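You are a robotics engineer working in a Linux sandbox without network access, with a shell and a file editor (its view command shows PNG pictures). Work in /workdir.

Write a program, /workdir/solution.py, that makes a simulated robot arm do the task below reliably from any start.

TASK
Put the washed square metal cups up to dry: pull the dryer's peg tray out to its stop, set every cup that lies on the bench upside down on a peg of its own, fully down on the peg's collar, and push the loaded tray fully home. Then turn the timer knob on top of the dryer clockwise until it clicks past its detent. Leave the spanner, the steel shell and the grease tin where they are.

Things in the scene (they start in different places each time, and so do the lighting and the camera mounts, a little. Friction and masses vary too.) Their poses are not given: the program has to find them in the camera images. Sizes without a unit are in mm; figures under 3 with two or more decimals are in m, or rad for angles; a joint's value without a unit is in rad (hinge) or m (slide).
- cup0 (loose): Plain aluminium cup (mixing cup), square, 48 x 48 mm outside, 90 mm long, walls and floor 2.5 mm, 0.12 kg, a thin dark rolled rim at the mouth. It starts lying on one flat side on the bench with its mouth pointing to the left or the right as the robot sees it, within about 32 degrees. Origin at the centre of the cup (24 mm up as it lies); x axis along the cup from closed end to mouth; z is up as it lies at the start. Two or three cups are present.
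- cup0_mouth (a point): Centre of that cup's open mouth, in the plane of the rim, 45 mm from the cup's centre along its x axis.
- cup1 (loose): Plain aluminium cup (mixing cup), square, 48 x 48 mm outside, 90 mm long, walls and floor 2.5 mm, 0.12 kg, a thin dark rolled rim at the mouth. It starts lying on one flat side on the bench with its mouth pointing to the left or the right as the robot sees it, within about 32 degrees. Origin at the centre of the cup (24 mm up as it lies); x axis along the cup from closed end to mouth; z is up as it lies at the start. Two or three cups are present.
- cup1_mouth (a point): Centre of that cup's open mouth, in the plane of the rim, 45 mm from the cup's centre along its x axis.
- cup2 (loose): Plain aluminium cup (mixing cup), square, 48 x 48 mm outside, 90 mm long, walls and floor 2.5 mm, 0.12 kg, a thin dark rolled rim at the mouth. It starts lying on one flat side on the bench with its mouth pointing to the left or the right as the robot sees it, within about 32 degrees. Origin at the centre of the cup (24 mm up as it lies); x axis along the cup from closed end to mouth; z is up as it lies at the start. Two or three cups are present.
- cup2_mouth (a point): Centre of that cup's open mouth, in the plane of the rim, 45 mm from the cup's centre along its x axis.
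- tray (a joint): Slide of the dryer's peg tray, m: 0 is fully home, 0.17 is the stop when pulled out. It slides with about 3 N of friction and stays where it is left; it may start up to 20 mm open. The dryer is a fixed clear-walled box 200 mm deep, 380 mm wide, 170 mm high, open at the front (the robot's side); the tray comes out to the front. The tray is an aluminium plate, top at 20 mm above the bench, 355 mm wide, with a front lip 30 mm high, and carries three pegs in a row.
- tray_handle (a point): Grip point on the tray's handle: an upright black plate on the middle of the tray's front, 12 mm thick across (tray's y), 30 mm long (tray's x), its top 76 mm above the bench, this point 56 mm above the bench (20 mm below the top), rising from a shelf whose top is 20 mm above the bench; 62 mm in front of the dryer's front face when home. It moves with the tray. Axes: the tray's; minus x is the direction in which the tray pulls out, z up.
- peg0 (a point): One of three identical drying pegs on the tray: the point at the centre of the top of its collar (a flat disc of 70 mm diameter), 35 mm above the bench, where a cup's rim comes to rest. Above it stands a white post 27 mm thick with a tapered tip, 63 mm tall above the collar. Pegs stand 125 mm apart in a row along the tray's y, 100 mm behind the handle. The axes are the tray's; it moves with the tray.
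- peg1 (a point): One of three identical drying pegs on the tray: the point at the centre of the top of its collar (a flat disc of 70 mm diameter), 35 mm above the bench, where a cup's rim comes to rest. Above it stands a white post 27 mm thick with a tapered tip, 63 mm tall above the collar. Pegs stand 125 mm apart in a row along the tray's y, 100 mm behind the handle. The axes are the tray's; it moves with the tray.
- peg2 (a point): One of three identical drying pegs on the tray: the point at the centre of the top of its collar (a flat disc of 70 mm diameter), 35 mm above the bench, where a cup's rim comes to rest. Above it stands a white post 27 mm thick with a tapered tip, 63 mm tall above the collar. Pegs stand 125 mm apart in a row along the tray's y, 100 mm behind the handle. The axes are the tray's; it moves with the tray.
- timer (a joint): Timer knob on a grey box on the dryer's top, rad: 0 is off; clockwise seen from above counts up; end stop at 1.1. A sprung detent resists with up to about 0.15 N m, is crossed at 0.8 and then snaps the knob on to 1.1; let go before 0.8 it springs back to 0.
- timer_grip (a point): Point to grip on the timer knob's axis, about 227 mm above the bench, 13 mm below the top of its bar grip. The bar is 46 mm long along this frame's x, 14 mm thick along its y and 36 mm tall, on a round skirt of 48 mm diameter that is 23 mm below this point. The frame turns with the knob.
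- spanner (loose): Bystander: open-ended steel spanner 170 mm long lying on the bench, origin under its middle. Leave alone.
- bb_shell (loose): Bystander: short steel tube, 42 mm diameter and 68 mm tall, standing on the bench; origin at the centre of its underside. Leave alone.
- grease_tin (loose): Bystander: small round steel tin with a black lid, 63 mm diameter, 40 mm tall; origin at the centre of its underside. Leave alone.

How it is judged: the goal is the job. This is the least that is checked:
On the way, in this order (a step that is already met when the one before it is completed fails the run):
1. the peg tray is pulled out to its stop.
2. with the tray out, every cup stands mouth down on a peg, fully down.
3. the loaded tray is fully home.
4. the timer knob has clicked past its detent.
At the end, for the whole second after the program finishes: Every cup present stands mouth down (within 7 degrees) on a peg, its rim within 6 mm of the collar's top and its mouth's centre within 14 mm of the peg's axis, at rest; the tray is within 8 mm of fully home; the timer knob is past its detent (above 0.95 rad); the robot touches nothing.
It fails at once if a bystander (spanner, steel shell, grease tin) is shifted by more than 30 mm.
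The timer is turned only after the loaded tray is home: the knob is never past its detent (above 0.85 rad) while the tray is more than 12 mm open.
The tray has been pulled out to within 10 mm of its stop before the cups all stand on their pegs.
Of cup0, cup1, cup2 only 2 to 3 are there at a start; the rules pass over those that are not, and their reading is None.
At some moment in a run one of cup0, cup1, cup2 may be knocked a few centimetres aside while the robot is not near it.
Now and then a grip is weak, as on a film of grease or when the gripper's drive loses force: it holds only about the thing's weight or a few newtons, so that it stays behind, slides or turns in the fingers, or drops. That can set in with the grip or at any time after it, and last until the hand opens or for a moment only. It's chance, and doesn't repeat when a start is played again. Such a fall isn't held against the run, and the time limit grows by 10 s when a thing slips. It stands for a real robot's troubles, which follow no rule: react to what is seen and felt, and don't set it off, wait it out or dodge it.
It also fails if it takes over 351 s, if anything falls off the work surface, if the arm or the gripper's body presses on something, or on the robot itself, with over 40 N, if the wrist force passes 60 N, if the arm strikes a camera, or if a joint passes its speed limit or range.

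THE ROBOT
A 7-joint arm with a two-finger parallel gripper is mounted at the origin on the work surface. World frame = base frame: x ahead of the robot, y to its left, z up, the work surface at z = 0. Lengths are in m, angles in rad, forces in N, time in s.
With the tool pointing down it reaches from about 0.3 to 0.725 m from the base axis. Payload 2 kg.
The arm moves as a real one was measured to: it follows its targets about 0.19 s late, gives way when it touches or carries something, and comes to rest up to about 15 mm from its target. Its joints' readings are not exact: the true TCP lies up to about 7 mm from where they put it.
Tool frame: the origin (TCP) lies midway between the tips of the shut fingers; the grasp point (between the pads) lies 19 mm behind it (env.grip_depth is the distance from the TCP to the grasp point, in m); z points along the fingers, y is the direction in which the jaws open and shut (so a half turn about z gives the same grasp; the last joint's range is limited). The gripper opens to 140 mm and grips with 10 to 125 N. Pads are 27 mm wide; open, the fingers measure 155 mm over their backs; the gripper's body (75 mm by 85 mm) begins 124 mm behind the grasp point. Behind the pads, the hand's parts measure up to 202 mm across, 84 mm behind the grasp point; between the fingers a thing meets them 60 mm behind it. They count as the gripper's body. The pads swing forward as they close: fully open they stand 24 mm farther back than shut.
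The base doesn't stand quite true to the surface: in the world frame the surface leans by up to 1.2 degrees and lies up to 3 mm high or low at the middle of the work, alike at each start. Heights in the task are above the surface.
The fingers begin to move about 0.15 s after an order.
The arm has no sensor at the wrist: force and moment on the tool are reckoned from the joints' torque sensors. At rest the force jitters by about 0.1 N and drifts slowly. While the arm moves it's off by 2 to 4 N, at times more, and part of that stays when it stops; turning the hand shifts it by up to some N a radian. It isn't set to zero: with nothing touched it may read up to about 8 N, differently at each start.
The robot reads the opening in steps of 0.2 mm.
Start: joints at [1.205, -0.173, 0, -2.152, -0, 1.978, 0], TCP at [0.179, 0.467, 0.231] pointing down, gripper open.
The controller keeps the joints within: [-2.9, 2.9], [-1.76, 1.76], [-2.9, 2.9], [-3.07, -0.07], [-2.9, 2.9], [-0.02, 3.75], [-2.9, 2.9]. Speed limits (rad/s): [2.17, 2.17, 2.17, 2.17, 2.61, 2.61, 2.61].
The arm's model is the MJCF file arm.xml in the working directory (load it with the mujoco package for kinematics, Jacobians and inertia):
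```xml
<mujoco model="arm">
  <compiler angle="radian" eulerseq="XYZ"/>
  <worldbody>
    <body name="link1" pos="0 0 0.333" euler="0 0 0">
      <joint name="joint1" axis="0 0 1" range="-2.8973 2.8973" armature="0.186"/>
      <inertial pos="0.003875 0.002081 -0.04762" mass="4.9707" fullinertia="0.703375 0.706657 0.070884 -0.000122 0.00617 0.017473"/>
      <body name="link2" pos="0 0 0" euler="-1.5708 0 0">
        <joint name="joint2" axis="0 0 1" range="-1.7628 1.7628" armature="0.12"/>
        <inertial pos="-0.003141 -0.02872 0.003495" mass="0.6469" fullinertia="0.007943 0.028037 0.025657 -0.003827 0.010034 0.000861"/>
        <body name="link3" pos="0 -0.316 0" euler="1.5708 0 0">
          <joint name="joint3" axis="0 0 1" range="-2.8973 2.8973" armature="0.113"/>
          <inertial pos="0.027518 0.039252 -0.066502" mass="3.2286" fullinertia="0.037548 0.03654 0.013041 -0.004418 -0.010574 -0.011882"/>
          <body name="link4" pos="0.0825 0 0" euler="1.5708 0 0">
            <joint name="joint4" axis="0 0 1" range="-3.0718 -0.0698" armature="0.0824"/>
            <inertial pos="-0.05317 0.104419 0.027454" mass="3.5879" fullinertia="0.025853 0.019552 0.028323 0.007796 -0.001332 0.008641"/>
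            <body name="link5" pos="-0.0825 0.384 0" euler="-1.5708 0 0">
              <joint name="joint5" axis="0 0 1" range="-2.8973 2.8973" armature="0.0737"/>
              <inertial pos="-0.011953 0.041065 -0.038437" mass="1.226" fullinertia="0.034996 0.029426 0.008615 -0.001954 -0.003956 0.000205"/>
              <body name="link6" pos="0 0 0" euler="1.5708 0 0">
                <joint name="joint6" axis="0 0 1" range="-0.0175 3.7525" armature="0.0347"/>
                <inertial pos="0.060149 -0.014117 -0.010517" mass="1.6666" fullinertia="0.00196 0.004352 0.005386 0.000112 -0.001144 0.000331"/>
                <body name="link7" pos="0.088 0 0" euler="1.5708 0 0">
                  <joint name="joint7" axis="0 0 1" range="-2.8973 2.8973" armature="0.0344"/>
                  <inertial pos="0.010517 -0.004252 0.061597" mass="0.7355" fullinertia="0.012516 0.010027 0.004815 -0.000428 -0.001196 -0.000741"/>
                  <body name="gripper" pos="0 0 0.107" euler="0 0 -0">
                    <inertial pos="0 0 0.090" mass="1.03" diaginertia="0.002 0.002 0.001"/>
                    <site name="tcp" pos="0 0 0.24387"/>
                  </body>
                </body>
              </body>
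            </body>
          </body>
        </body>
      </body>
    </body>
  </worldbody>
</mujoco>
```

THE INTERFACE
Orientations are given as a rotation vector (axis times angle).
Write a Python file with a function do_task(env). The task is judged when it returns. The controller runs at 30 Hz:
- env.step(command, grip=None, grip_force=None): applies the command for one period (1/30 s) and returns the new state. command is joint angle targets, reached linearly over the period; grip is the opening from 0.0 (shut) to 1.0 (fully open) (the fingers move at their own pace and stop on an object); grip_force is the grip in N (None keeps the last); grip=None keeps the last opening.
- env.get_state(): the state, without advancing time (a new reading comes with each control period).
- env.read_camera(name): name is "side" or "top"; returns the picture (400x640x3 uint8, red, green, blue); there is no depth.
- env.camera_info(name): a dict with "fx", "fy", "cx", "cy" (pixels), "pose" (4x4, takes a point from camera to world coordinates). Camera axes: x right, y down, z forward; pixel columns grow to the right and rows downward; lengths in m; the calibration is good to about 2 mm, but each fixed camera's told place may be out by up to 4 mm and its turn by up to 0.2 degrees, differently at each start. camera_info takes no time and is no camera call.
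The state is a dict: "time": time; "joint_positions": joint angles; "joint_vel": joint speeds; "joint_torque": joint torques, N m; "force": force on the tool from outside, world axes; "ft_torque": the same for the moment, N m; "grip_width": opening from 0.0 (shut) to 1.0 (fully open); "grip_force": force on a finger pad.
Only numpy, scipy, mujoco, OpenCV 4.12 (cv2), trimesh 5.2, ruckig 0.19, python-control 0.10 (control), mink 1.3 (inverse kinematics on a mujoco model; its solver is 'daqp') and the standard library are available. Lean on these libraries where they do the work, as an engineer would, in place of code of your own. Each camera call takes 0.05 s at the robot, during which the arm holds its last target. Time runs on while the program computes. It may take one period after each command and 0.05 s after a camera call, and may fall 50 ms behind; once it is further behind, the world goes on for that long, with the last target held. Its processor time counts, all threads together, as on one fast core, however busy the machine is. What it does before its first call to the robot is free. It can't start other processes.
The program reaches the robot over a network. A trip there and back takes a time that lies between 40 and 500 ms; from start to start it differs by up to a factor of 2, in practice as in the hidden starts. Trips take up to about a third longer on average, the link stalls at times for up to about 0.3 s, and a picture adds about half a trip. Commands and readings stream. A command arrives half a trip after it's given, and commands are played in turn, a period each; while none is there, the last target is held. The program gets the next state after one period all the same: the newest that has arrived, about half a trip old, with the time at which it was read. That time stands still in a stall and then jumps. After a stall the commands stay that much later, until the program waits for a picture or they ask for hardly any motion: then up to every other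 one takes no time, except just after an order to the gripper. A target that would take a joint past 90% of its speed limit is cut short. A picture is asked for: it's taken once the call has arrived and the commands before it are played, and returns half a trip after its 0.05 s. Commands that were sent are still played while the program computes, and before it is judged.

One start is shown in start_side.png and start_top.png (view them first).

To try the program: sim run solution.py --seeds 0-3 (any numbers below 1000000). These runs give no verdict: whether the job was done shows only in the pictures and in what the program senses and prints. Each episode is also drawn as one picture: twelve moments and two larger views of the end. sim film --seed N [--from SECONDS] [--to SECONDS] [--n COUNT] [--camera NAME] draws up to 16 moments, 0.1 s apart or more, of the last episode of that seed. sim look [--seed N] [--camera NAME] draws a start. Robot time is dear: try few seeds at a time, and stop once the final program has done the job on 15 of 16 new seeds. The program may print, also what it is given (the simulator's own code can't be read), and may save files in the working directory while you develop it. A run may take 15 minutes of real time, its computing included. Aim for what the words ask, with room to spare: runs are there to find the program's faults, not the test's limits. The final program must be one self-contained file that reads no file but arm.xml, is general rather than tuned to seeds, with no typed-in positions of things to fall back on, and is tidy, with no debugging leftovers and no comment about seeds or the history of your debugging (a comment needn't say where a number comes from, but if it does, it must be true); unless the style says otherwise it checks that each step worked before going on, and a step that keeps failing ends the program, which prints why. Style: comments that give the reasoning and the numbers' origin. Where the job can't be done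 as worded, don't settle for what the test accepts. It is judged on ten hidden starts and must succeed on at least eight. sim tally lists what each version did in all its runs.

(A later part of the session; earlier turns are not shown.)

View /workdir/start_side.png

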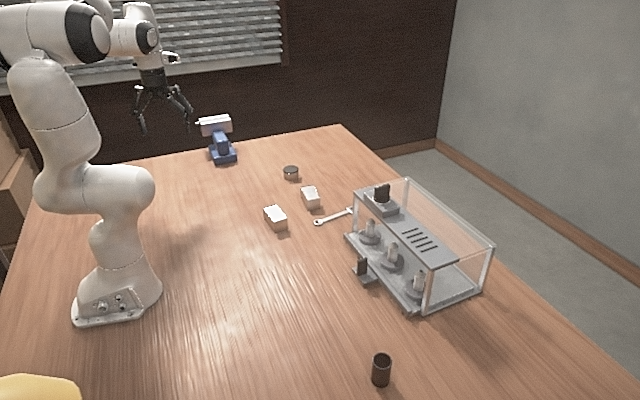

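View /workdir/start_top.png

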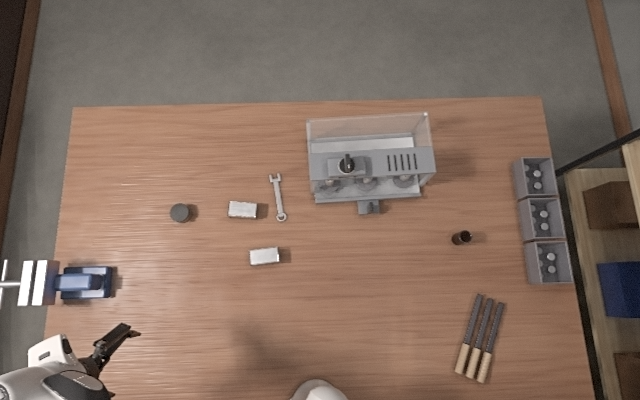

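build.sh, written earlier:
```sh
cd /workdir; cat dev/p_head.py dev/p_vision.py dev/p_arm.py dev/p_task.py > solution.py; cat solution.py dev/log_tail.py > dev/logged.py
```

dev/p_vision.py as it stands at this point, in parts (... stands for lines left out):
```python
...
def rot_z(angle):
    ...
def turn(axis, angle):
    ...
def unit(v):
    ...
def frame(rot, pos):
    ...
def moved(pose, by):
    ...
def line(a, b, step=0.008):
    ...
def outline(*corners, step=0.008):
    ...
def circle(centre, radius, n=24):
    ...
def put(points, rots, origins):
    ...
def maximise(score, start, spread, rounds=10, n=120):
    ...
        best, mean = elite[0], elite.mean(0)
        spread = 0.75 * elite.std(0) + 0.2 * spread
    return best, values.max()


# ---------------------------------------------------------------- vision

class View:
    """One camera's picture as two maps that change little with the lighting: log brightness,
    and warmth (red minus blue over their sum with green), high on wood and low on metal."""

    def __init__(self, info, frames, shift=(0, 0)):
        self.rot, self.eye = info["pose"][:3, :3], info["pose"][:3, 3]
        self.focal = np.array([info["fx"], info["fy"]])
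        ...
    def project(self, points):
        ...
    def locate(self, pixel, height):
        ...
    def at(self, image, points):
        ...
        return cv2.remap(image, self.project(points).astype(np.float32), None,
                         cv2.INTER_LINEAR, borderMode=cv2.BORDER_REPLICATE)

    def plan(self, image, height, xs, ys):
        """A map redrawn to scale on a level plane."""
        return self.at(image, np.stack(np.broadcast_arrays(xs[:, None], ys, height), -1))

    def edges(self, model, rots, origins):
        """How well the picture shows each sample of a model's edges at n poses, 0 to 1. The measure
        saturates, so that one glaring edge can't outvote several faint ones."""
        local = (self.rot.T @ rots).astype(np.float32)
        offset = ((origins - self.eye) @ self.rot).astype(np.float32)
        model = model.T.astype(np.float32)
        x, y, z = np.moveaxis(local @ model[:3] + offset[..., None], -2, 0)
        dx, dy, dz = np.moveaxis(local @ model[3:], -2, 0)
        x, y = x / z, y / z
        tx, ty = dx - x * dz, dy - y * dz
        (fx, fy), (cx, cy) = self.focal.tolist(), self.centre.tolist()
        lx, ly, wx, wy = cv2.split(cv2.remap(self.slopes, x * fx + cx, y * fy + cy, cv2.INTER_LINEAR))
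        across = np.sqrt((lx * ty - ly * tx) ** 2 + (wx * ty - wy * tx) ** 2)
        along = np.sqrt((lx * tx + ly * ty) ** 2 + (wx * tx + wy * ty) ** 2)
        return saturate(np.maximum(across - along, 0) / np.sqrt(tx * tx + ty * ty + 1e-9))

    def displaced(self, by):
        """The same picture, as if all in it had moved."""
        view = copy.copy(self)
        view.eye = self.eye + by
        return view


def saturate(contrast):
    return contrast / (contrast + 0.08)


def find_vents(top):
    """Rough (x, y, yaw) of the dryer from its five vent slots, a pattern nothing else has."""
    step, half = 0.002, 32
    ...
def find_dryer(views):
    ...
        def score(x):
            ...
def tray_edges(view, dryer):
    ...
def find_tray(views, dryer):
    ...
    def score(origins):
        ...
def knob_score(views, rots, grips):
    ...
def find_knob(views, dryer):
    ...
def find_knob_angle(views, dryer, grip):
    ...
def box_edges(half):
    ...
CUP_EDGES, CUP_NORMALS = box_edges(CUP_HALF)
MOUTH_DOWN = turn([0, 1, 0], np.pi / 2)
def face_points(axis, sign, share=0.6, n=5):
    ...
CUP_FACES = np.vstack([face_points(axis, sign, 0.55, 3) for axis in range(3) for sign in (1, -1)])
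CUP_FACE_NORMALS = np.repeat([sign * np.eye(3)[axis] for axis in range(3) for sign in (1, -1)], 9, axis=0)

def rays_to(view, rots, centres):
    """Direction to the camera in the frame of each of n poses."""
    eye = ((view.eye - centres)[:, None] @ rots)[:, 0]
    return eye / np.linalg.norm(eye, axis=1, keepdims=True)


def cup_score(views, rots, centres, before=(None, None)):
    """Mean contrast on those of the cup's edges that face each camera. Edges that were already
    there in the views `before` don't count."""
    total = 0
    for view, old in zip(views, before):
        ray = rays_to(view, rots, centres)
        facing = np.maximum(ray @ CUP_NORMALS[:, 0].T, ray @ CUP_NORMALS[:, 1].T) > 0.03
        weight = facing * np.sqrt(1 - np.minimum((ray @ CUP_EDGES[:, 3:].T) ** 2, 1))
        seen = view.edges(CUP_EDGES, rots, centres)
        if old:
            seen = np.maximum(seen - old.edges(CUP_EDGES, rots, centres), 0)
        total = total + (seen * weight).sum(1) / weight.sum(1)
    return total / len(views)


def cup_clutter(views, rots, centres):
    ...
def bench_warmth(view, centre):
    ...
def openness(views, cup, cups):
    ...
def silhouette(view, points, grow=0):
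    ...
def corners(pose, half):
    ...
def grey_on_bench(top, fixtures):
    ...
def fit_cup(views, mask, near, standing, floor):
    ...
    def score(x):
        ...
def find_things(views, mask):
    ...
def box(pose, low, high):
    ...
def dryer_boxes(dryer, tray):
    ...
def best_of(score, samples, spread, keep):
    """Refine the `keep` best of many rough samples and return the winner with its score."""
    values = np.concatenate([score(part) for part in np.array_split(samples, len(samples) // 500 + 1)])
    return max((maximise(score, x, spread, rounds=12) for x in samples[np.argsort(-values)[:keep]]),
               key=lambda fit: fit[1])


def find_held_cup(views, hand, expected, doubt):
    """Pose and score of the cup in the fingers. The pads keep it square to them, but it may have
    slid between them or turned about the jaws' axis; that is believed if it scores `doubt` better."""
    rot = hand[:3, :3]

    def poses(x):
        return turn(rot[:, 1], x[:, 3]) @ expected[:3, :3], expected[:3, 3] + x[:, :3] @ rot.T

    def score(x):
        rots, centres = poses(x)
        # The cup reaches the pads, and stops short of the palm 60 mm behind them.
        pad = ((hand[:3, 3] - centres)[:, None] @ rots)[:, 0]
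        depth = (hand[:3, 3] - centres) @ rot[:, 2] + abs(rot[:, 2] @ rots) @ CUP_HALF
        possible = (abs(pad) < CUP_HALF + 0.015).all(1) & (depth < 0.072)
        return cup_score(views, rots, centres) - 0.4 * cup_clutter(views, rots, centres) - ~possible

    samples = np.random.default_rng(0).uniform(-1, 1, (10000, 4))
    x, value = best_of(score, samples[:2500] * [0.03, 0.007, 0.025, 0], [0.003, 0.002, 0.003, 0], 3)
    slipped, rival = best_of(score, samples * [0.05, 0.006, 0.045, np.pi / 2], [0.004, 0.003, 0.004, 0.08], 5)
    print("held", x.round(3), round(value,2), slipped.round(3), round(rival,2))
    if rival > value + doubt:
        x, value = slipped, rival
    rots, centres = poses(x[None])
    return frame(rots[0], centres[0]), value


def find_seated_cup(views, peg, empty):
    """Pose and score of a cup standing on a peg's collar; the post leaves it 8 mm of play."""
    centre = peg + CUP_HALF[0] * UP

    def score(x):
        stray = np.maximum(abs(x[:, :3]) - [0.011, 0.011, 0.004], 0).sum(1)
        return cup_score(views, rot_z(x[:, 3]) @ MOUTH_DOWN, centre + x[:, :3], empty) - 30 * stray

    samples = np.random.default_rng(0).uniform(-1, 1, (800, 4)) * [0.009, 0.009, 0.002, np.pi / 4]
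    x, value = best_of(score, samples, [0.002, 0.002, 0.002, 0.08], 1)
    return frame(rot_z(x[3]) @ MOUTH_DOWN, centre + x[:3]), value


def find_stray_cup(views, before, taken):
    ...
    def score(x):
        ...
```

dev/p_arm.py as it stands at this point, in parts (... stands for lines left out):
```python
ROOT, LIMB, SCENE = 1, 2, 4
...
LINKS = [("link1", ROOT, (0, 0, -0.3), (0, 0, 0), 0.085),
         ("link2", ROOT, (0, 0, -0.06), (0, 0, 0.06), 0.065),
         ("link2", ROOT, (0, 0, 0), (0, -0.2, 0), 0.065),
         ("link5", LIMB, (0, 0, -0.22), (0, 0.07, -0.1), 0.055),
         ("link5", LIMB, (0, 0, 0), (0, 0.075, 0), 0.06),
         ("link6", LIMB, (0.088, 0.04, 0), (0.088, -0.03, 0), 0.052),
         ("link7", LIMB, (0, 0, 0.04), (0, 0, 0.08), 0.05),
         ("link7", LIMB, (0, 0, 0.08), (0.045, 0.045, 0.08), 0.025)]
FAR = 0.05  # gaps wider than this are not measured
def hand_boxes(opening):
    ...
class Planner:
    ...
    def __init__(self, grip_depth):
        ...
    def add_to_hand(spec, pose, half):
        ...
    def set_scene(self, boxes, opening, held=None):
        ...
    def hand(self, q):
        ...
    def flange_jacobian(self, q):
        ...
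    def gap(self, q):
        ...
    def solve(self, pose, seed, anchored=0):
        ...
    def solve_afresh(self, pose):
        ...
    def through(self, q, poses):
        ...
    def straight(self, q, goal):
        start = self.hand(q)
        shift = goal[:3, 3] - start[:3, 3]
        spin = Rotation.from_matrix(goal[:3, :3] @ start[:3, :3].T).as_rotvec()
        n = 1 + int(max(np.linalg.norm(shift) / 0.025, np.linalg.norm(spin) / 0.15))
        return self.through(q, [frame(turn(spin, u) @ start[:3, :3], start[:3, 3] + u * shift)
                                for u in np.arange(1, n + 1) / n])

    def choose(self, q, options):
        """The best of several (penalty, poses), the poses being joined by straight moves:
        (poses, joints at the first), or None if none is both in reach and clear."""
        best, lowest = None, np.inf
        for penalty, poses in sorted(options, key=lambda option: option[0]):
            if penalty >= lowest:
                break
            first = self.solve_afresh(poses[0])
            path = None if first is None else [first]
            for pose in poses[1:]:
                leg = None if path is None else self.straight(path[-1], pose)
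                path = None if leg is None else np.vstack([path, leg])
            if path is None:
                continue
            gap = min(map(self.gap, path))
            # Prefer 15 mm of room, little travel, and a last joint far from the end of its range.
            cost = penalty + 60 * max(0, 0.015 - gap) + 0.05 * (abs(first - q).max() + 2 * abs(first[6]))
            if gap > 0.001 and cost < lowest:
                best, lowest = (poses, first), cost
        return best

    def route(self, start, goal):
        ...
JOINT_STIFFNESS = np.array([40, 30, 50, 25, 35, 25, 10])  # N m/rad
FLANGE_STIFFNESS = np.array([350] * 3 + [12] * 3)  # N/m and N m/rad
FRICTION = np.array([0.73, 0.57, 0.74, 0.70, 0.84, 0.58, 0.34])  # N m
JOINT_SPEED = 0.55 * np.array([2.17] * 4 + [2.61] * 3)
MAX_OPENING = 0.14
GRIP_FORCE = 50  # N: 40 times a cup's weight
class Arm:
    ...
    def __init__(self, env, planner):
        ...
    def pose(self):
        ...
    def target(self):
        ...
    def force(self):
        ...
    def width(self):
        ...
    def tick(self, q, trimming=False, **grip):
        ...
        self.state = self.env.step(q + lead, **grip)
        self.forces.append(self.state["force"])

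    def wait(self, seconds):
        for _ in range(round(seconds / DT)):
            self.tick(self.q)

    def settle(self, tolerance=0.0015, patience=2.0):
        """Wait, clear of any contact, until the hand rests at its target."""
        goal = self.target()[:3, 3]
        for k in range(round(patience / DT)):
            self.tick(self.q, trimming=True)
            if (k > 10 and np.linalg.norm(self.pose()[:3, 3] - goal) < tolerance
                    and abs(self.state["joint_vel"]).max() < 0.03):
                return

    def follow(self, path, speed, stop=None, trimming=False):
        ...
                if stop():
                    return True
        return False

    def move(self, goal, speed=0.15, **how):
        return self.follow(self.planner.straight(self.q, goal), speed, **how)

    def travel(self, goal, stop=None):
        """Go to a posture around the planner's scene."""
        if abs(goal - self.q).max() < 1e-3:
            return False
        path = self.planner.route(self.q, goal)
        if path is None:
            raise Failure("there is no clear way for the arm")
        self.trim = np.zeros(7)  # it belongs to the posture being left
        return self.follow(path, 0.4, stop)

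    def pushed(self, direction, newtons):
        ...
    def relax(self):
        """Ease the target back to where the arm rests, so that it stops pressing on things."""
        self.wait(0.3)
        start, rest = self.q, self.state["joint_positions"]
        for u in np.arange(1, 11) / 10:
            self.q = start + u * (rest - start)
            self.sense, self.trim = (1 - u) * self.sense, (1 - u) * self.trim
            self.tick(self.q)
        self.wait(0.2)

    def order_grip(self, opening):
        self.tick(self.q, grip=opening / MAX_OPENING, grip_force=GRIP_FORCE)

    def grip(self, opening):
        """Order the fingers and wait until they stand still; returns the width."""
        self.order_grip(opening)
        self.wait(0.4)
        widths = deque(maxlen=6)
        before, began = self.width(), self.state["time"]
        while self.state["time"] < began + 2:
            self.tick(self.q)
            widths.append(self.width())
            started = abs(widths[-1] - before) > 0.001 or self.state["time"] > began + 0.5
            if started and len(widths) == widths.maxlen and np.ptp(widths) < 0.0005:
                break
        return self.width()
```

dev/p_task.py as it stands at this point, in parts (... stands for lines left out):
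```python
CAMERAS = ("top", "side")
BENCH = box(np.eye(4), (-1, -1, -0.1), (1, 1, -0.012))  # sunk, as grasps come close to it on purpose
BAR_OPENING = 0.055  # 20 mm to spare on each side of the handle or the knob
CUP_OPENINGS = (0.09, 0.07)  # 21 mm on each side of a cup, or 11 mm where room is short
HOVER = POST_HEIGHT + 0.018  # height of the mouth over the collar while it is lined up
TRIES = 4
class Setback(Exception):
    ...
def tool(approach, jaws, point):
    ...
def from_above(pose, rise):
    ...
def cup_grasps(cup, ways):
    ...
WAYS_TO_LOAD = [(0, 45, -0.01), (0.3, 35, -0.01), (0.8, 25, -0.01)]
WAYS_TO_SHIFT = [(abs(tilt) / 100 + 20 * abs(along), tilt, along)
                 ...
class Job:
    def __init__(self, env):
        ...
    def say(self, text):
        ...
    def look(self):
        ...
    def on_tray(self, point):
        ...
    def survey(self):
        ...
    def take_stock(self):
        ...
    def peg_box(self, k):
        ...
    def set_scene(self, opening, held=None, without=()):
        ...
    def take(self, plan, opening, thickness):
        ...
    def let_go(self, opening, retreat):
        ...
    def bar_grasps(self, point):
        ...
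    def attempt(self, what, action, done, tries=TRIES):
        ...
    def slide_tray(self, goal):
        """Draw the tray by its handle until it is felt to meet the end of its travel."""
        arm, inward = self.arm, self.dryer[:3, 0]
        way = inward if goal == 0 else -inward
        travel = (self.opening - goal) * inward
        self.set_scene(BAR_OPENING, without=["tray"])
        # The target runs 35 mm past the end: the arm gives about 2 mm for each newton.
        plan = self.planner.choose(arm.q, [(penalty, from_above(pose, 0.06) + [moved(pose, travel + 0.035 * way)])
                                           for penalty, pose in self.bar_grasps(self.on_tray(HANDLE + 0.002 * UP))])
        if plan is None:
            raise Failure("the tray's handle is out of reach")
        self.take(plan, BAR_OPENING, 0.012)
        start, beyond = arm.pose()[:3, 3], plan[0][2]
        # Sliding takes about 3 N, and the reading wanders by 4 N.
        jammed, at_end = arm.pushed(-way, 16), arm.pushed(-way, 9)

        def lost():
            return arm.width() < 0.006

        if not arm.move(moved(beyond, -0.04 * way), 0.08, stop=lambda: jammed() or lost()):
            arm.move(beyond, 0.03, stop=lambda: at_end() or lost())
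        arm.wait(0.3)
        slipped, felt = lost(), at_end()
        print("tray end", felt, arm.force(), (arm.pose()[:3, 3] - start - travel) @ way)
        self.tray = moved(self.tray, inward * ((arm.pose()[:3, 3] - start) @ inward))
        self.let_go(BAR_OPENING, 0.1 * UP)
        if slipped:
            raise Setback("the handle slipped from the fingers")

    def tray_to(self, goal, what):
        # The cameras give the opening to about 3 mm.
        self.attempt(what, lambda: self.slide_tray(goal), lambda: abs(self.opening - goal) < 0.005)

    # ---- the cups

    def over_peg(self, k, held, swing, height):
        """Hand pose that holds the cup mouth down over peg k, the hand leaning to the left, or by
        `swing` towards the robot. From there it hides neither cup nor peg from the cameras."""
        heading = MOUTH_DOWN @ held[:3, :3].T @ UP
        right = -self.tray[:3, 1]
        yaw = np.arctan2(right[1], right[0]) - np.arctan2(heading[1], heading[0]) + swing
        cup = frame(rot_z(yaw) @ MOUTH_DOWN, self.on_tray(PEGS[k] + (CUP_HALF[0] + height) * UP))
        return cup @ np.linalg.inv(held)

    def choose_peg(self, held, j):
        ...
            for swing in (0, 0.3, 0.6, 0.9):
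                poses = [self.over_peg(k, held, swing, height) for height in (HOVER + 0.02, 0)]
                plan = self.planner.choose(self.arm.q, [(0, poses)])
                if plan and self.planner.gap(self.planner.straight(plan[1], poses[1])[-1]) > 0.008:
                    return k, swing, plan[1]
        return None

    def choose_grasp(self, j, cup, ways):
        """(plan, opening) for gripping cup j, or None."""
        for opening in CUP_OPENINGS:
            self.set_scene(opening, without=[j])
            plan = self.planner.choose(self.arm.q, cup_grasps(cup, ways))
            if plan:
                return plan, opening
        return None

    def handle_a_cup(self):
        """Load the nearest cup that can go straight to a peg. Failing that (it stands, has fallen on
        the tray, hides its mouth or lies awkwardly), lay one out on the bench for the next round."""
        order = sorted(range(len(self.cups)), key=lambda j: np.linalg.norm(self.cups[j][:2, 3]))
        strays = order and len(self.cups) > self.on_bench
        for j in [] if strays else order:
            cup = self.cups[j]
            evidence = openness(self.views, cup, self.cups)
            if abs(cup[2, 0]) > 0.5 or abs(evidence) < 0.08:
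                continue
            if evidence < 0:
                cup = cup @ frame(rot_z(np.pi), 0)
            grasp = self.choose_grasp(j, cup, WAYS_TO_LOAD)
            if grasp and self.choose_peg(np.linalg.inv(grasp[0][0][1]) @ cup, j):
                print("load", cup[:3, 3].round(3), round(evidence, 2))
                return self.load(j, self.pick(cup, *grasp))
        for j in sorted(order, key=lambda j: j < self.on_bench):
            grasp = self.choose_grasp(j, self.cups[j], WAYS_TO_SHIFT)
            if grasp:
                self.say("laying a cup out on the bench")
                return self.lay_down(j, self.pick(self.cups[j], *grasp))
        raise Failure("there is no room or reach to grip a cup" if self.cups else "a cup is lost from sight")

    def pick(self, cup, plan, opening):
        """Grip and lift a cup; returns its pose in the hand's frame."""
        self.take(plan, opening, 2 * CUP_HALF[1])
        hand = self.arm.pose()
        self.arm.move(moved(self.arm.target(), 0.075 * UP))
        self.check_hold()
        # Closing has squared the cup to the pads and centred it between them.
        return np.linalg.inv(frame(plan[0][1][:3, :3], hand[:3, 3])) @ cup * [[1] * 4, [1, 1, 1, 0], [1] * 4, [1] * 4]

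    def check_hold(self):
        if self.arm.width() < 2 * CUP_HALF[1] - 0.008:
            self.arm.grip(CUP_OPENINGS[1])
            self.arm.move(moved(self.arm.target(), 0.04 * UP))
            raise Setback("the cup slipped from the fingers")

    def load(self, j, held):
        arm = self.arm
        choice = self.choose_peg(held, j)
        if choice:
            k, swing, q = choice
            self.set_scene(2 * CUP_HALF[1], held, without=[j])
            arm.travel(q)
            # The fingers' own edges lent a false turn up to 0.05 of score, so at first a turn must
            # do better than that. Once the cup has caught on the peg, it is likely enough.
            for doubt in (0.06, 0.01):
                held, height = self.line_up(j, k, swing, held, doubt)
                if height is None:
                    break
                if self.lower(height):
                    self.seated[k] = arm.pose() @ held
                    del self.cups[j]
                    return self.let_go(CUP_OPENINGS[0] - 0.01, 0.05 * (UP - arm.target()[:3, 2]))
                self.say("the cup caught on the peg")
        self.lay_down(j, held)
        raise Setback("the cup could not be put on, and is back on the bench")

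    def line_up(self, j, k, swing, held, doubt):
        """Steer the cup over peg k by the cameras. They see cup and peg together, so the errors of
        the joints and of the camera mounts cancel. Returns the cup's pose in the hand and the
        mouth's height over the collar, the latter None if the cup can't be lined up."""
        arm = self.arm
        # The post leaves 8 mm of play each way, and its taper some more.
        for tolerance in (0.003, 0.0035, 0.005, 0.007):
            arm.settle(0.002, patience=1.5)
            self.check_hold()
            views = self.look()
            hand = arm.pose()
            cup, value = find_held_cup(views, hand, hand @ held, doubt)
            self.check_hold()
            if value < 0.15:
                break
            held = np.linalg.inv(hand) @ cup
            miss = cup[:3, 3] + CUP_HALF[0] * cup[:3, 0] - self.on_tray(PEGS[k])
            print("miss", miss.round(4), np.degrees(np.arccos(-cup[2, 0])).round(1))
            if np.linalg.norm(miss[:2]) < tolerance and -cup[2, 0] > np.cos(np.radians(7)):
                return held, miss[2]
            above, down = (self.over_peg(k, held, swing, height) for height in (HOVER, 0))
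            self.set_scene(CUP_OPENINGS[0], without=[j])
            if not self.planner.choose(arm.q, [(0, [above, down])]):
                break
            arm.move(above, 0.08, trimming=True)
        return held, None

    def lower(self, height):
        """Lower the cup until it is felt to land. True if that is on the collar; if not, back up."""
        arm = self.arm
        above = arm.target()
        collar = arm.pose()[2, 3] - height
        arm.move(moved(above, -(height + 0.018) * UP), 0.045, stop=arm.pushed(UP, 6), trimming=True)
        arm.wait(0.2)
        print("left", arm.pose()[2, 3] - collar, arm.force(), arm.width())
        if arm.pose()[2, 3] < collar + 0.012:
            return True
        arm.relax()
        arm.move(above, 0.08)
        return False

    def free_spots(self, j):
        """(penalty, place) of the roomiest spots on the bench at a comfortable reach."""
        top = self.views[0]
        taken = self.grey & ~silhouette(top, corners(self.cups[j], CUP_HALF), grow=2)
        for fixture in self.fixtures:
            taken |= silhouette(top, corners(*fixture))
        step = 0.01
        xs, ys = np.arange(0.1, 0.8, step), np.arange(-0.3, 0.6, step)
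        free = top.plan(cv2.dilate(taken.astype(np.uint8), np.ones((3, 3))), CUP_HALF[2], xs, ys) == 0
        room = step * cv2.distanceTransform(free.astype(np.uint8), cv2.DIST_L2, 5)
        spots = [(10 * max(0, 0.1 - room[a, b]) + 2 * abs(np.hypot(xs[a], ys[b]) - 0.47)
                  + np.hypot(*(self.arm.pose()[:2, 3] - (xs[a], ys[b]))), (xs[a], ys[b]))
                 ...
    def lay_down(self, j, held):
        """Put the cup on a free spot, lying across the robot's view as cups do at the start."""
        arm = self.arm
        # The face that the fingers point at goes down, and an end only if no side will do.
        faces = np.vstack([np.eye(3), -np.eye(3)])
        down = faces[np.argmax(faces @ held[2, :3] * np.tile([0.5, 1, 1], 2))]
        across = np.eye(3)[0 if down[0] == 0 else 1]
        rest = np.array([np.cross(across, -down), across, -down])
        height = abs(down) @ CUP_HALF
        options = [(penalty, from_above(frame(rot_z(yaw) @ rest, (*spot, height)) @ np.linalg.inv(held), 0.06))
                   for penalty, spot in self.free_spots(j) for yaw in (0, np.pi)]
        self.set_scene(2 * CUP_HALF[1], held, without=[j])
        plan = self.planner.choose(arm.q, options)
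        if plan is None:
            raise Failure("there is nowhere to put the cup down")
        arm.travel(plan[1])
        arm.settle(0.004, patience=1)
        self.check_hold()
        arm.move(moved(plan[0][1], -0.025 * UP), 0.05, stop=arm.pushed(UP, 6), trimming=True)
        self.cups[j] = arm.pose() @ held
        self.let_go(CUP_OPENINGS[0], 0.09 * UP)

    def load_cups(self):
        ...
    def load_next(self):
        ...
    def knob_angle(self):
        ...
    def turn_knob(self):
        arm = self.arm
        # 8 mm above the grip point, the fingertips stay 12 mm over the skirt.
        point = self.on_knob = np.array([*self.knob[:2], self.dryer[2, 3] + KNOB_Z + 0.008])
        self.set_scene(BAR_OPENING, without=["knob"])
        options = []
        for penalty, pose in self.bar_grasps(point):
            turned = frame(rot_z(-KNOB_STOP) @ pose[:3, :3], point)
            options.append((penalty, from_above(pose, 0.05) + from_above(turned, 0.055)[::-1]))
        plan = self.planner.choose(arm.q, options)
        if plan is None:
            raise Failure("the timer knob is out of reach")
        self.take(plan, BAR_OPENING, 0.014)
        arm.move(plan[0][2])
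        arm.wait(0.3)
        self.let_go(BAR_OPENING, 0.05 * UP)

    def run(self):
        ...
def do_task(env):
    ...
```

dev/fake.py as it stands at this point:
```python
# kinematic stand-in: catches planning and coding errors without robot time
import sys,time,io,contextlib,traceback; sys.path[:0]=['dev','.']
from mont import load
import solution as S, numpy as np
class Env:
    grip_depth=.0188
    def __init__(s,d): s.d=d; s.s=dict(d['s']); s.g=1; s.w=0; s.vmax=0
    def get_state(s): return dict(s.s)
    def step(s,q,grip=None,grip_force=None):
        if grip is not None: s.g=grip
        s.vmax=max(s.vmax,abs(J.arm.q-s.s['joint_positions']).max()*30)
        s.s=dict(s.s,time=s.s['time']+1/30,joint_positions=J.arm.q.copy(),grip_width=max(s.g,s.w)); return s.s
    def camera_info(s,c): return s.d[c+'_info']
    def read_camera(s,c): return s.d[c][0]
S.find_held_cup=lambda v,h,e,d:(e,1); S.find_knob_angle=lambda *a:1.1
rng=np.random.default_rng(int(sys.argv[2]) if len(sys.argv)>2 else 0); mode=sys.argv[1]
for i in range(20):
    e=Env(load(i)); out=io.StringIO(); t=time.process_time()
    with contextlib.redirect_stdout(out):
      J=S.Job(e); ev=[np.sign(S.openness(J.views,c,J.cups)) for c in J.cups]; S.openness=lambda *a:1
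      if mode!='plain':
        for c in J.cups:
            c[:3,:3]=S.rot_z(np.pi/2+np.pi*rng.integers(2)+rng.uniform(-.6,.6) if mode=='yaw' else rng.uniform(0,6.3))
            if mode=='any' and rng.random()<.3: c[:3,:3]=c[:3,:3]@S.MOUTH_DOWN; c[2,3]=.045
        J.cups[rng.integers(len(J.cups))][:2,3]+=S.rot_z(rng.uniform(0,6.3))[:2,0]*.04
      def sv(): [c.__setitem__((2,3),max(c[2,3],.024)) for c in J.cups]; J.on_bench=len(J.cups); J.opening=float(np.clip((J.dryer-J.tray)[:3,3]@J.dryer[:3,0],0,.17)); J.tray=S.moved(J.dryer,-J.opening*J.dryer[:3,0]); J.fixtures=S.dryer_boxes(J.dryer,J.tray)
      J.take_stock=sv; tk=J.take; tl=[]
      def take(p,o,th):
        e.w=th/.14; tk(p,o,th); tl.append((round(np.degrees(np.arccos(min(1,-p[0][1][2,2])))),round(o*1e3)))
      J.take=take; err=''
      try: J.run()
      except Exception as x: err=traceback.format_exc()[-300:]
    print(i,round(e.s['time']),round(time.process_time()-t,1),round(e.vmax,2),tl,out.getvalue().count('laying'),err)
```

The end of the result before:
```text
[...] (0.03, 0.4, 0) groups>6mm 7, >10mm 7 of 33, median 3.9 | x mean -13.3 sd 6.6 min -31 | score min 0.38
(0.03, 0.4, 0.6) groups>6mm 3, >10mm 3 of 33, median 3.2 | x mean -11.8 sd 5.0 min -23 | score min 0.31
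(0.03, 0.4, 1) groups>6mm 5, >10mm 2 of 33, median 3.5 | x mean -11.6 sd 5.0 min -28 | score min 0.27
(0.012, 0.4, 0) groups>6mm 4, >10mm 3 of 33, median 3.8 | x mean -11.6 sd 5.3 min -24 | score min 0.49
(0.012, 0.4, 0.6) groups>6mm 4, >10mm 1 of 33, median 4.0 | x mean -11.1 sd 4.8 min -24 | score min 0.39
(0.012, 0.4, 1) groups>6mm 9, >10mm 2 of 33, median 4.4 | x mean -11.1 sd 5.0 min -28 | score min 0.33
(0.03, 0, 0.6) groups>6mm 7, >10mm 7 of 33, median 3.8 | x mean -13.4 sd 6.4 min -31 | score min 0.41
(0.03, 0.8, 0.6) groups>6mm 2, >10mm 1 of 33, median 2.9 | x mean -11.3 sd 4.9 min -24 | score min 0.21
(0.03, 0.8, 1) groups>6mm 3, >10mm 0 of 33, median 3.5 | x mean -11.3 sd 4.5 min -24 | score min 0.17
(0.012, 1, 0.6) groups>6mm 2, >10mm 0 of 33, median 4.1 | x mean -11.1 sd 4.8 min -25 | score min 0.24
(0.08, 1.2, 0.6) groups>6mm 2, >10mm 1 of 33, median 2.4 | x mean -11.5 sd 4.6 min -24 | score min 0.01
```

```bash
cd /workdir; python - <<'E'
def sub(s,a,b,n=1):
    assert s.count(a)>=1,a
    return s.replace(a,b)
s=open('dev/p_vision.py').read()
s=sub(s,"def edges(self, model, rots, origins):","def edges(self, model, rots, origins, knee=CLEAR_EDGE):")
s=sub(s,"tx * tx + ty * ty + 1e-9))","tx * tx + ty * ty + 1e-9), knee)")
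s=sub(s,'''def saturate(contrast):
    return contrast / (contrast + 0.08)''','''def saturate(contrast, knee=CLEAR_EDGE):
    return contrast / (contrast + knee)''')
s=sub(s,"class View:",'''# Slopes per pixel at which an edge counts half: for metal on wood, and for metal on metal.
CLEAR_EDGE, FAINT_EDGE = 0.08, 0.03


class View:''')
s=sub(s,"before=(None, None)):","before=(None, None), knee=CLEAR_EDGE):")
s=sub(s,"view.edges(CUP_EDGES, rots, centres)","view.edges(CUP_EDGES, rots, centres, knee)")
s=sub(s,"seen - old.edges(CUP_EDGES, rots, centres), 0)","seen - 0.9 * old.edges(CUP_EDGES, rots, centres, knee), 0)")
s=sub(s,"there in the views `before` don't count.","there in the views `before` hardly count.")
a=s.index('def find_held_cup');b=s.index('def find_seated_cup')
s=s[:a]+'''def find_held_cup(views, before, hand, expected, play, doubt):
    """Pose and score of the cup in the fingers. The pads keep it square to them, but it may have
    slid between them or turned about the jaws' axis. A pose that is turned, or much more than
    `play` from the one expected, must score `doubt` better to be believed."""
    rot = hand[:3, :3]

    def poses(x):
        return turn(rot[:, 1], x[:, 3]) @ expected[:3, :3], expected[:3, 3] + x[:, :3] @ rot.T

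    def score(x):
        rots, centres = poses(x)
        # The cup reaches the pads, and stops short of the palm 60 mm behind them.
        pad = ((hand[:3, 3] - centres)[:, None] @ rots)[:, 0]
        depth = (hand[:3, 3] - centres) @ rot[:, 2] + abs(rot[:, 2] @ rots) @ CUP_HALF
        possible = (abs(pad) < CUP_HALF + 0.015).all(1) & (depth < 0.072)
        return cup_score(views, rots, centres, before, FAINT_EDGE) - 0.8 * cup_clutter(views, rots, centres) - ~possible

    def firm_score(x):
        return score(x) - 0.5 * doubt * (np.linalg.norm(x[:, :3], axis=1) / play) ** 2

    samples = np.random.default_rng(0).uniform(-1, 1, (8000, 4))
    x, value = best_of(firm_score, samples[:2000] * [play, min(play, 0.007), play, 0], [0.003, 0.002, 0.003, 0], 3)
    slipped, rival = best_of(score, samples * [0.05, 0.006, 0.045, np.pi / 2], [0.004, 0.003, 0.004, 0.08], 5)
    print("held", x.round(3), round(value,2), slipped.round(3), round(rival,2))
    if rival > value + doubt:
        x, value = slipped, rival
    rots, centres = poses(x[None])
    return frame(rots[0], centres[0]), value


'''+s[b:]
open('dev/p_vision.py','w').write(s)

s=open('dev/p_arm.py').read()
a=s.index('    def grip(self')
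s=s[:a]+'''    def grip(self, opening):
        """Order the fingers and wait until they stand still; returns the width. Times are the
        readings' own, since a stalled link repeats the last reading."""
        self.order_grip(opening)
        began = changed = self.state["time"]
        width, started = self.width(), False
        while self.state["time"] < began + 2.5:
            self.tick(self.q)
            now = self.state["time"]
            if abs(self.width() - width) > 0.0005:
                width, changed, started = self.width(), now, True
            elif now > changed + (0.2 if started else 1):
                break
        return self.width()
'''
s=sub(s,'''    def settle(''','''    def come_to_rest(self):
        """Wait for the commands under way to be played out."""
        began = self.state["time"]
        while self.state["time"] < began + 1.5:
            self.tick(self.q)
            if self.state["time"] > began + 0.35 and self.still():
                return

    def still(self):
        return abs(self.state["joint_vel"]).max() < 0.03

    def settle(''')
s=sub(s,'''            if (k > 10 and np.linalg.norm(self.pose()[:3, 3] - goal) < tolerance
                    and abs(self.state["joint_vel"]).max() < 0.03):''','''            if k > 10 and self.still() and np.linalg.norm(self.pose()[:3, 3] - goal) < tolerance:''')
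s=sub(s,'''        self.wait(0.3)
        start, rest''','''        self.come_to_rest()
        start, rest''')
s=sub(s,"def settle(self, tolerance=0.0015, patience=2.0)","def settle(self, tolerance, patience=1.5)")
s=sub(s,'''    def travel(self, goal, stop=None):
        """Go to a posture around the planner's scene."""
        if abs(goal - self.q).max() < 1e-3:
            return False
''','''    def travel(self, goal):
        """Go to a posture around the planner's scene."""
        if abs(goal - self.q).max() < 1e-3:
            return
''')
s=sub(s,"return self.follow(path, 0.4, stop)","self.follow(path, 0.4)")
open('dev/p_arm.py','w').write(s)

s=open('dev/p_task.py').read()
a=s.index('    def over_peg');b=s.index('    def choose_grasp')
s=s[:a]+'''    def over(self, spot, held, swing, height):
        """Hand pose that holds the cup mouth down over a spot of the tray, the hand leaning to the left,
        or by `swing` towards the robot. From there it hides neither cup nor peg from the cameras."""
        heading = MOUTH_DOWN @ held[:3, :3].T @ UP
        right = -self.tray[:3, 1]
        yaw = np.arctan2(right[1], right[0]) - np.arctan2(heading[1], heading[0]) + swing
        cup = frame(rot_z(yaw) @ MOUTH_DOWN, self.on_tray(spot + (CUP_HALF[0] + height) * UP))
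        return cup @ np.linalg.inv(held)

    def plan_descent(self, j, k, swing, held):
        """Joints over peg k from which the open hand has room all the way down, or None."""
        self.set_scene(CUP_OPENINGS[0], without=[j])
        poses = [self.over(PEGS[k], held, swing, height) for height in (HOVER, 0)]
        plan = self.planner.choose(self.arm.q, [(0, poses)], room=0.006)
        return plan[1] if plan else None

    def choose_peg(self, j, held):
        """(peg, swing, joints over it), or None. The pegs are filled from the right, so that the
        hand leans over empty ones."""
        for k in sorted(set(range(len(PEGS))) - set(self.seated)):
            for swing in (0, 0.3, 0.6, 0.9):
                q = self.plan_descent(j, k, swing, held)
                if q is not None:
                    return k, swing, q
        return None

'''+s[b:]
s=sub(s,"self.choose_peg(np.linalg.inv(grasp[0][0][1]) @ cup, j)","self.choose_peg(j, np.linalg.inv(grasp[0][0][1]) @ cup)")
s=sub(s,'''        return np.linalg.inv(frame(plan[0][1][:3, :3], hand[:3, 3])) @ cup * [[1] * 4, [1, 1, 1, 0], [1] * 4, [1] * 4]
''','''        held = np.linalg.inv(frame(plan[0][1][:3, :3], hand[:3, 3])) @ cup
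        held[1, 3] = 0
        return held
''')
a=s.index('    def load(self');b=s.index('    def lower(')
s=s[:a]+'''    def load(self, j, held):
        """Stand the held cup on a free peg, or put it back on the bench if that fails."""
        arm = self.arm
        held = self.inspect(j, held)
        choice = self.choose_peg(j, held)
        if choice:
            k, swing, q = choice
            self.set_scene(2 * CUP_HALF[1], held, without=[j])
            arm.travel(q)
            for doubt in (DOUBT, DOUBT / 4):  # once the cup has caught, a slip is likely enough
                held, height = self.line_up(j, k, swing, held, doubt)
                if height is None:
                    break
                if self.lower(height):
                    self.seated[k] = arm.pose() @ held
                    del self.cups[j]
                    return self.let_go(CUP_OPENINGS[0] - 0.01, 0.05 * (UP - arm.target()[:3, 2]))
                self.say("the cup caught on the peg")
        self.lay_down(j, held)
        raise Setback("the cup could not be put on, and is back on the bench")

    def see_held(self, j, held, play, doubt):
        """The cup's pose in the hand as the cameras have it, which takes up the joints' errors too."""
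        arm = self.arm
        arm.settle(0.002)
        self.check_hold()
        views = self.look()
        arm.wait(DT)
        hand = arm.pose()
        cup, value = find_held_cup(views, self.views, hand, hand @ held, play, doubt)
        arm.wait(DT)
        self.check_hold()
        if value < 0.1:
            self.lay_down(j, held)
            raise Setback("the cup can't be made out in the fingers, and is back on the bench")
        return np.linalg.inv(hand) @ cup

    def inspect(self, j, held):
        """Turn the cup mouth down beside the tray and measure it there: it stands out against
        the wood, whereas over the tray the cameras see grey on grey."""
        self.set_scene(2 * CUP_HALF[1], held, without=[j])
        plan = self.planner.choose(self.arm.q, [(swing + back, [self.over(PEGS[-1] + (-back, 0.125, 0), held, swing, HOVER + 0.015)])
                                                for swing in (0, 0.3, 0.6) for back in (0.02, 0.08)])
        if plan is None:
            return held
        self.arm.travel(plan[1])
        return self.see_held(j, held, 0.025, DOUBT)

    def line_up(self, j, k, swing, held, doubt):
        """Steer the cup over peg k by the cameras. They see cup and peg together, so the errors of
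        their mounts cancel. Returns the cup's pose in the hand and the mouth's height over the
        collar, the latter None if the cup sits too badly in the fingers to go on."""
        arm = self.arm
        # The post leaves 8 mm of play each way and its taper more, so in the end just try.
        for tolerance in (0.003, 0.004, 0.006, np.inf):
            held = self.see_held(j, held, 0.007, doubt)
            cup = arm.pose() @ held
            miss = cup[:3, 3] + CUP_HALF[0] * cup[:3, 0] - self.on_tray(PEGS[k])
            print("miss", miss.round(4), np.degrees(np.arccos(-cup[2, 0])).round(1))
            if np.linalg.norm(miss[:2]) < tolerance and -cup[2, 0] > np.cos(np.radians(4)):
                return held, miss[2]
            if self.plan_descent(j, k, swing, held) is None:
                break
            if miss[2] < POST_HEIGHT + 0.008:  # it has slid down beside the tip
                arm.move(moved(arm.target(), (HOVER - miss[2]) * UP), 0.08)
            arm.move(self.over(PEGS[k], held, swing, HOVER), 0.05, trimming=True)
        return held, None

'''+s[b:]
s=sub(s,"        arm.wait(0.2)\n        print(\"left\"","        arm.come_to_rest()\n        print(\"left\"")
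s=sub(s,"        arm.wait(0.3)\n        slipped","        arm.come_to_rest()\n        slipped")
s=sub(s,"        arm.move(plan[0][2])\n        arm.wait(0.3)\n","        arm.move(plan[0][2])\n")
s=sub(s,"height = abs(down) @ CUP_HALF\n","height = abs(down) @ CUP_HALF + 0.025  # the rest of the way is by feel\n")
s=sub(s,"@ np.linalg.inv(held), 0.06))","@ np.linalg.inv(held), 0.035))")
s=sub(s,"moved(plan[0][1], -0.025 * UP)","moved(plan[0][1], -0.06 * UP)")
s=sub(s,"TRIES = 4\n","DOUBT = 0.07  # the fingers' own edges were seen to lend a false pose of the cup up to 0.05 of score\nTRIES = 4\n")
s=sub(s,"point = self.on_knob = ","point = ")
open('dev/p_task.py','w').write(s)
s=open('dev/p_arm.py').read()
s=sub(s,"def choose(self, q, options):","def choose(self, q, options, room=0.001):"); s=sub(s,"gap > 0.001 and","gap > room and")
open('dev/p_arm.py','w').write(s)
E
sed -i 's/lambda v,h,e,d:/lambda v,b,h,e,p,d:/' dev/fake.py; sh dev/build.sh;  OMP_NUM_THREADS=1 python dev/fake.py any 2 | cut -c1-200; sim run dev/logged.py --seeds 5 | cut -c1-150;  sim run dev/logged.py --seeds 7 | cut -c1-150
```

```text
0 162 2.2 1.47 [(10, 55), (45, 90), (45, 90), (45, 90), (45, 90), (0, 90), (45, 90), (10, 55), (10, 55)] 3 
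1 107 1.5 1.45 [(10, 55), (45, 90), (45, 90), (45, 90), (10, 55), (10, 55)] 1 
2 91 1.4 1.44 [(10, 55), (45, 90), (35, 90), (10, 55), (10, 55)] 0 
3 90 1.6 1.44 [(10, 55), (45, 90), (45, 90), (10, 55), (10, 55)] 0 
4 128 2.1 1.44 [(10, 55), (45, 90), (45, 90), (45, 90), (45, 90), (10, 55), (10, 55)] 1 
5 127 1.8 1.44 [(10, 55), (45, 90), (35, 90), (0, 90), (45, 90), (10, 55), (10, 55)] 1 
6 126 1.6 1.44 [(10, 55), (45, 90), (45, 90), (0, 90), (45, 90), (10, 55), (10, 55)] 1 
7 143 2.6 1.46 [(10, 55), (25, 90), (0, 70), (45, 90), (45, 90), (45, 90), (10, 55), (10, 55)] 2 
8 128 2.0 1.44 [(10, 55), (45, 90), (45, 90), (45, 90), (45, 90), (10, 55), (10, 55)] 1 
9 128 1.9 1.45 [(10, 55), (45, 90), (35, 90), (45, 90), (45, 90), (10, 55), (10, 55)] 1 
10 112 2.0 1.44 [(10, 55), (45, 90), (45, 90), (25, 90), (10, 55), (10, 55)] 0 
11 126 1.7 1.46 [(10, 55), (45, 90), (45, 90), (45, 90), (45, 90), (10, 55), (10, 55)] 1 
12 109 1.6 1.45 [(10, 55), (45, 90), (45, 90), (45, 90), (10, 55), (10, 55)] 1 
13 127 1.9 1.44 [(10, 55), (35, 90), (25, 90), (45, 90), (45, 90), (10, 55), (10, 55)] 1 
14 128 1.8 1.71 [(10, 55), (45, 90), (45, 90), (45, 90), (45, 90), (10, 55), (10, 55)] 1 
15 146 2.4 1.75 [(10, 55), (35, 90), (45, 90), (45, 90), (45, 90), (45, 90), (10, 55), (10, 55)] 2 
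16 127 2.2 1.46 [(10, 55), (45, 90), (45, 90), (45, 90), (45, 90), (10, 55), (10, 55)] 1 
17 146 2.2 1.46 [(10, 55), (45, 90), (45, 90), (45, 90), (0, 90), (45, 90), (10, 55), (10, 55)] 2 
18 126 2.2 1.44 [(10, 55), (45, 90), (35, 90), (0, 90), (45, 90), (10, 55), (10, 55)] 1 
19 89 1.5 1.44 [(10, 55), (45, 90), (45, 90), (10, 55), (10, 55)] 0 
seed 5: ran (142.32 s, 4.3 s of it while the program computed)
  peaks (forces smoothed over 0.04 s; joint_speed as a share of its limit): {'wrist_N': 15.8, 'joint_speed': 0.57}
  printed:
    tag 46722
      0.0 s  3 cups found
    tray end True [18.70020542 -4.6921036  -7.96195209] -4.5697419779826405e-05
     19.4 s  pulling the tray out: done
    load [0.44  0.149 0.025] 0.67
    held [-0.008  0.006  0.     0.   ] 0.43 [-0.013  0.002 -0.005 -0.158] 0.46
    held [-0.003 -0.004 -0.001  0.   ] 0.4 [-0.004 -0.004 -0.001 -0.017] 0.42
    miss [0.0039 0.0008 0.0782] 0.1
    held [ 0.    -0.002  0.     0.   ] 0.4 [-0.    -0.001 -0.    -0.026] 0.4
    miss [ 0.0019 -0.      0.0791] 0.1
    left -0.0016038018938192566 [ 1.59998641 -3.66183202  7.96896398] 0.046943
    seated [0.33 0.03 0.04]
     50.0 s  cup 1 of 3: done
    load [0.472 0.35  0.029] -0.83
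    held [-0.013  0.006 -0.001  0.   ] 0.35 [-0.014  0.005 -0.004 -0.083] 0.38
    held [-0.001 -0.004  0.001  0.   ] 0.31 [ 0.    -0.005 -0.001 -0.05 ] 0.33
    miss [ 0.0031 -0.0004  0.0804] 0.2
    held [-0.001 -0.    -0.002  0.   ] 0.32 [-0.002  0.001 -0.002 -0.039] 0.34
    miss [-0.001   0.0019  0.0802] 0.1
    left 0.0018746696097252102 [ 1.30874869 -1.56286835  7.5569679 ] 0.046786
    seated [0.35 0.3  0.05]
     79.7 s  cup 2 of 3: done
    load [0.627 0.279 0.029] 0.82
    held [-0.011  0.005  0.004  0.   ] 0.39 [-0.015  0.005  0.003 -0.081] 0.41
    held [ 0.001 -0.002 -0.001  0.   ] 0.36 [-0.002 -0.002 -0.001 -0.039] 0.38
    miss [-0.0004 -0.001   0.0822] 0.1
    left 0.004202945502805255 [ 1.11745992 -1.80332859 10.84179135] 0.046786
    seated [0.35 0.32 0.3 ]
    105.5 s  cup 3 of 3: done
    tray end True [-10.53262707  -7.02147739   2.41229287] -0.0007734568459444545
    124.2 s  pushing the tray home: done
    139.7 s  turning the timer: done
    0.0012529447346990696 1.0999999999999994
seed 5 drawn, picture: /workdir/pics/film_33_5.png
1 run
seed 7: ran (142.73 s, 4.12 s of it while the program computed)
  peaks (forces smoothed over 0.04 s; joint_speed as a share of its limit): {'wrist_N': 19.73, 'joint_speed': 0.56}
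  printed:
    tag 30859
      0.0 s  3 cups found
    tray end True [16.54389044 -6.66857317 -8.71283759] 0.0005656683236759546
     20.4 s  pulling the tray out: done
    load [0.461 0.128 0.026] 0.67
    held [-0.008  0.008  0.003  0.   ] 0.41 [-0.015  0.006 -0.002 -0.168] 0.43
    held [-0.002 -0.004 -0.003  0.   ] 0.34 [ 0.    -0.004 -0.002 -0.049] 0.38
    miss [0.0042 0.0024 0.0804] 0.4
    held [-0.001 -0.001  0.001  0.   ] 0.33 [-0.003 -0.001  0.    -0.043] 0.35
    miss [0.0015 0.     0.0783] 0.2
    left -0.00297115768553044 [-6.2026406  -1.49446166  7.73921478] 0.046629
    seated [0.31 0.07 0.04]
     51.7 s  cup 1 of 3: done
    load [0.442 0.327 0.027] 0.57
    held [-0.006  0.007 -0.001  0.   ] 0.44 [-0.009  0.007 -0.006 -0.157] 0.46
    held [ 0.    -0.002 -0.001  0.   ] 0.31 [ 0.001 -0.002 -0.001 -0.023] 0.32
    miss [-0.0001 -0.0007  0.0826] 0.2
    left -0.0008735555891331015 [-6.94656099 -0.72590028 12.14640845] 0.046786
    seated [0.33 0.29 0.07]
     78.6 s  cup 2 of 3: done
    load [0.603 0.254 0.028] -0.29
    held [-0.012  0.006  0.003  0.   ] 0.42 [-0.018  0.005 -0.001 -0.137] 0.42
    held [-0.002 -0.001  0.     0.   ] 0.26 [-0.002 -0.001 -0.001 -0.02 ] 0.27
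    miss [-0.0007  0.0004  0.0793] 0.2
    left 0.00015376361787140802 [-5.60574124 -0.68951209 12.10302794] 0.046786
    seated [0.34 0.3  0.35]
    105.8 s  cup 3 of 3: done
    tray end True [-13.99245722  -8.79363402   7.04236513] 0.0005116213794094346
    124.2 s  pushing the tray home: done
    139.7 s  turning the timer: done
    -0.00024258497682400903 0.9999999999999993
seed 7 drawn, picture: /workdir/pics/film_34_7.png
1 run
```

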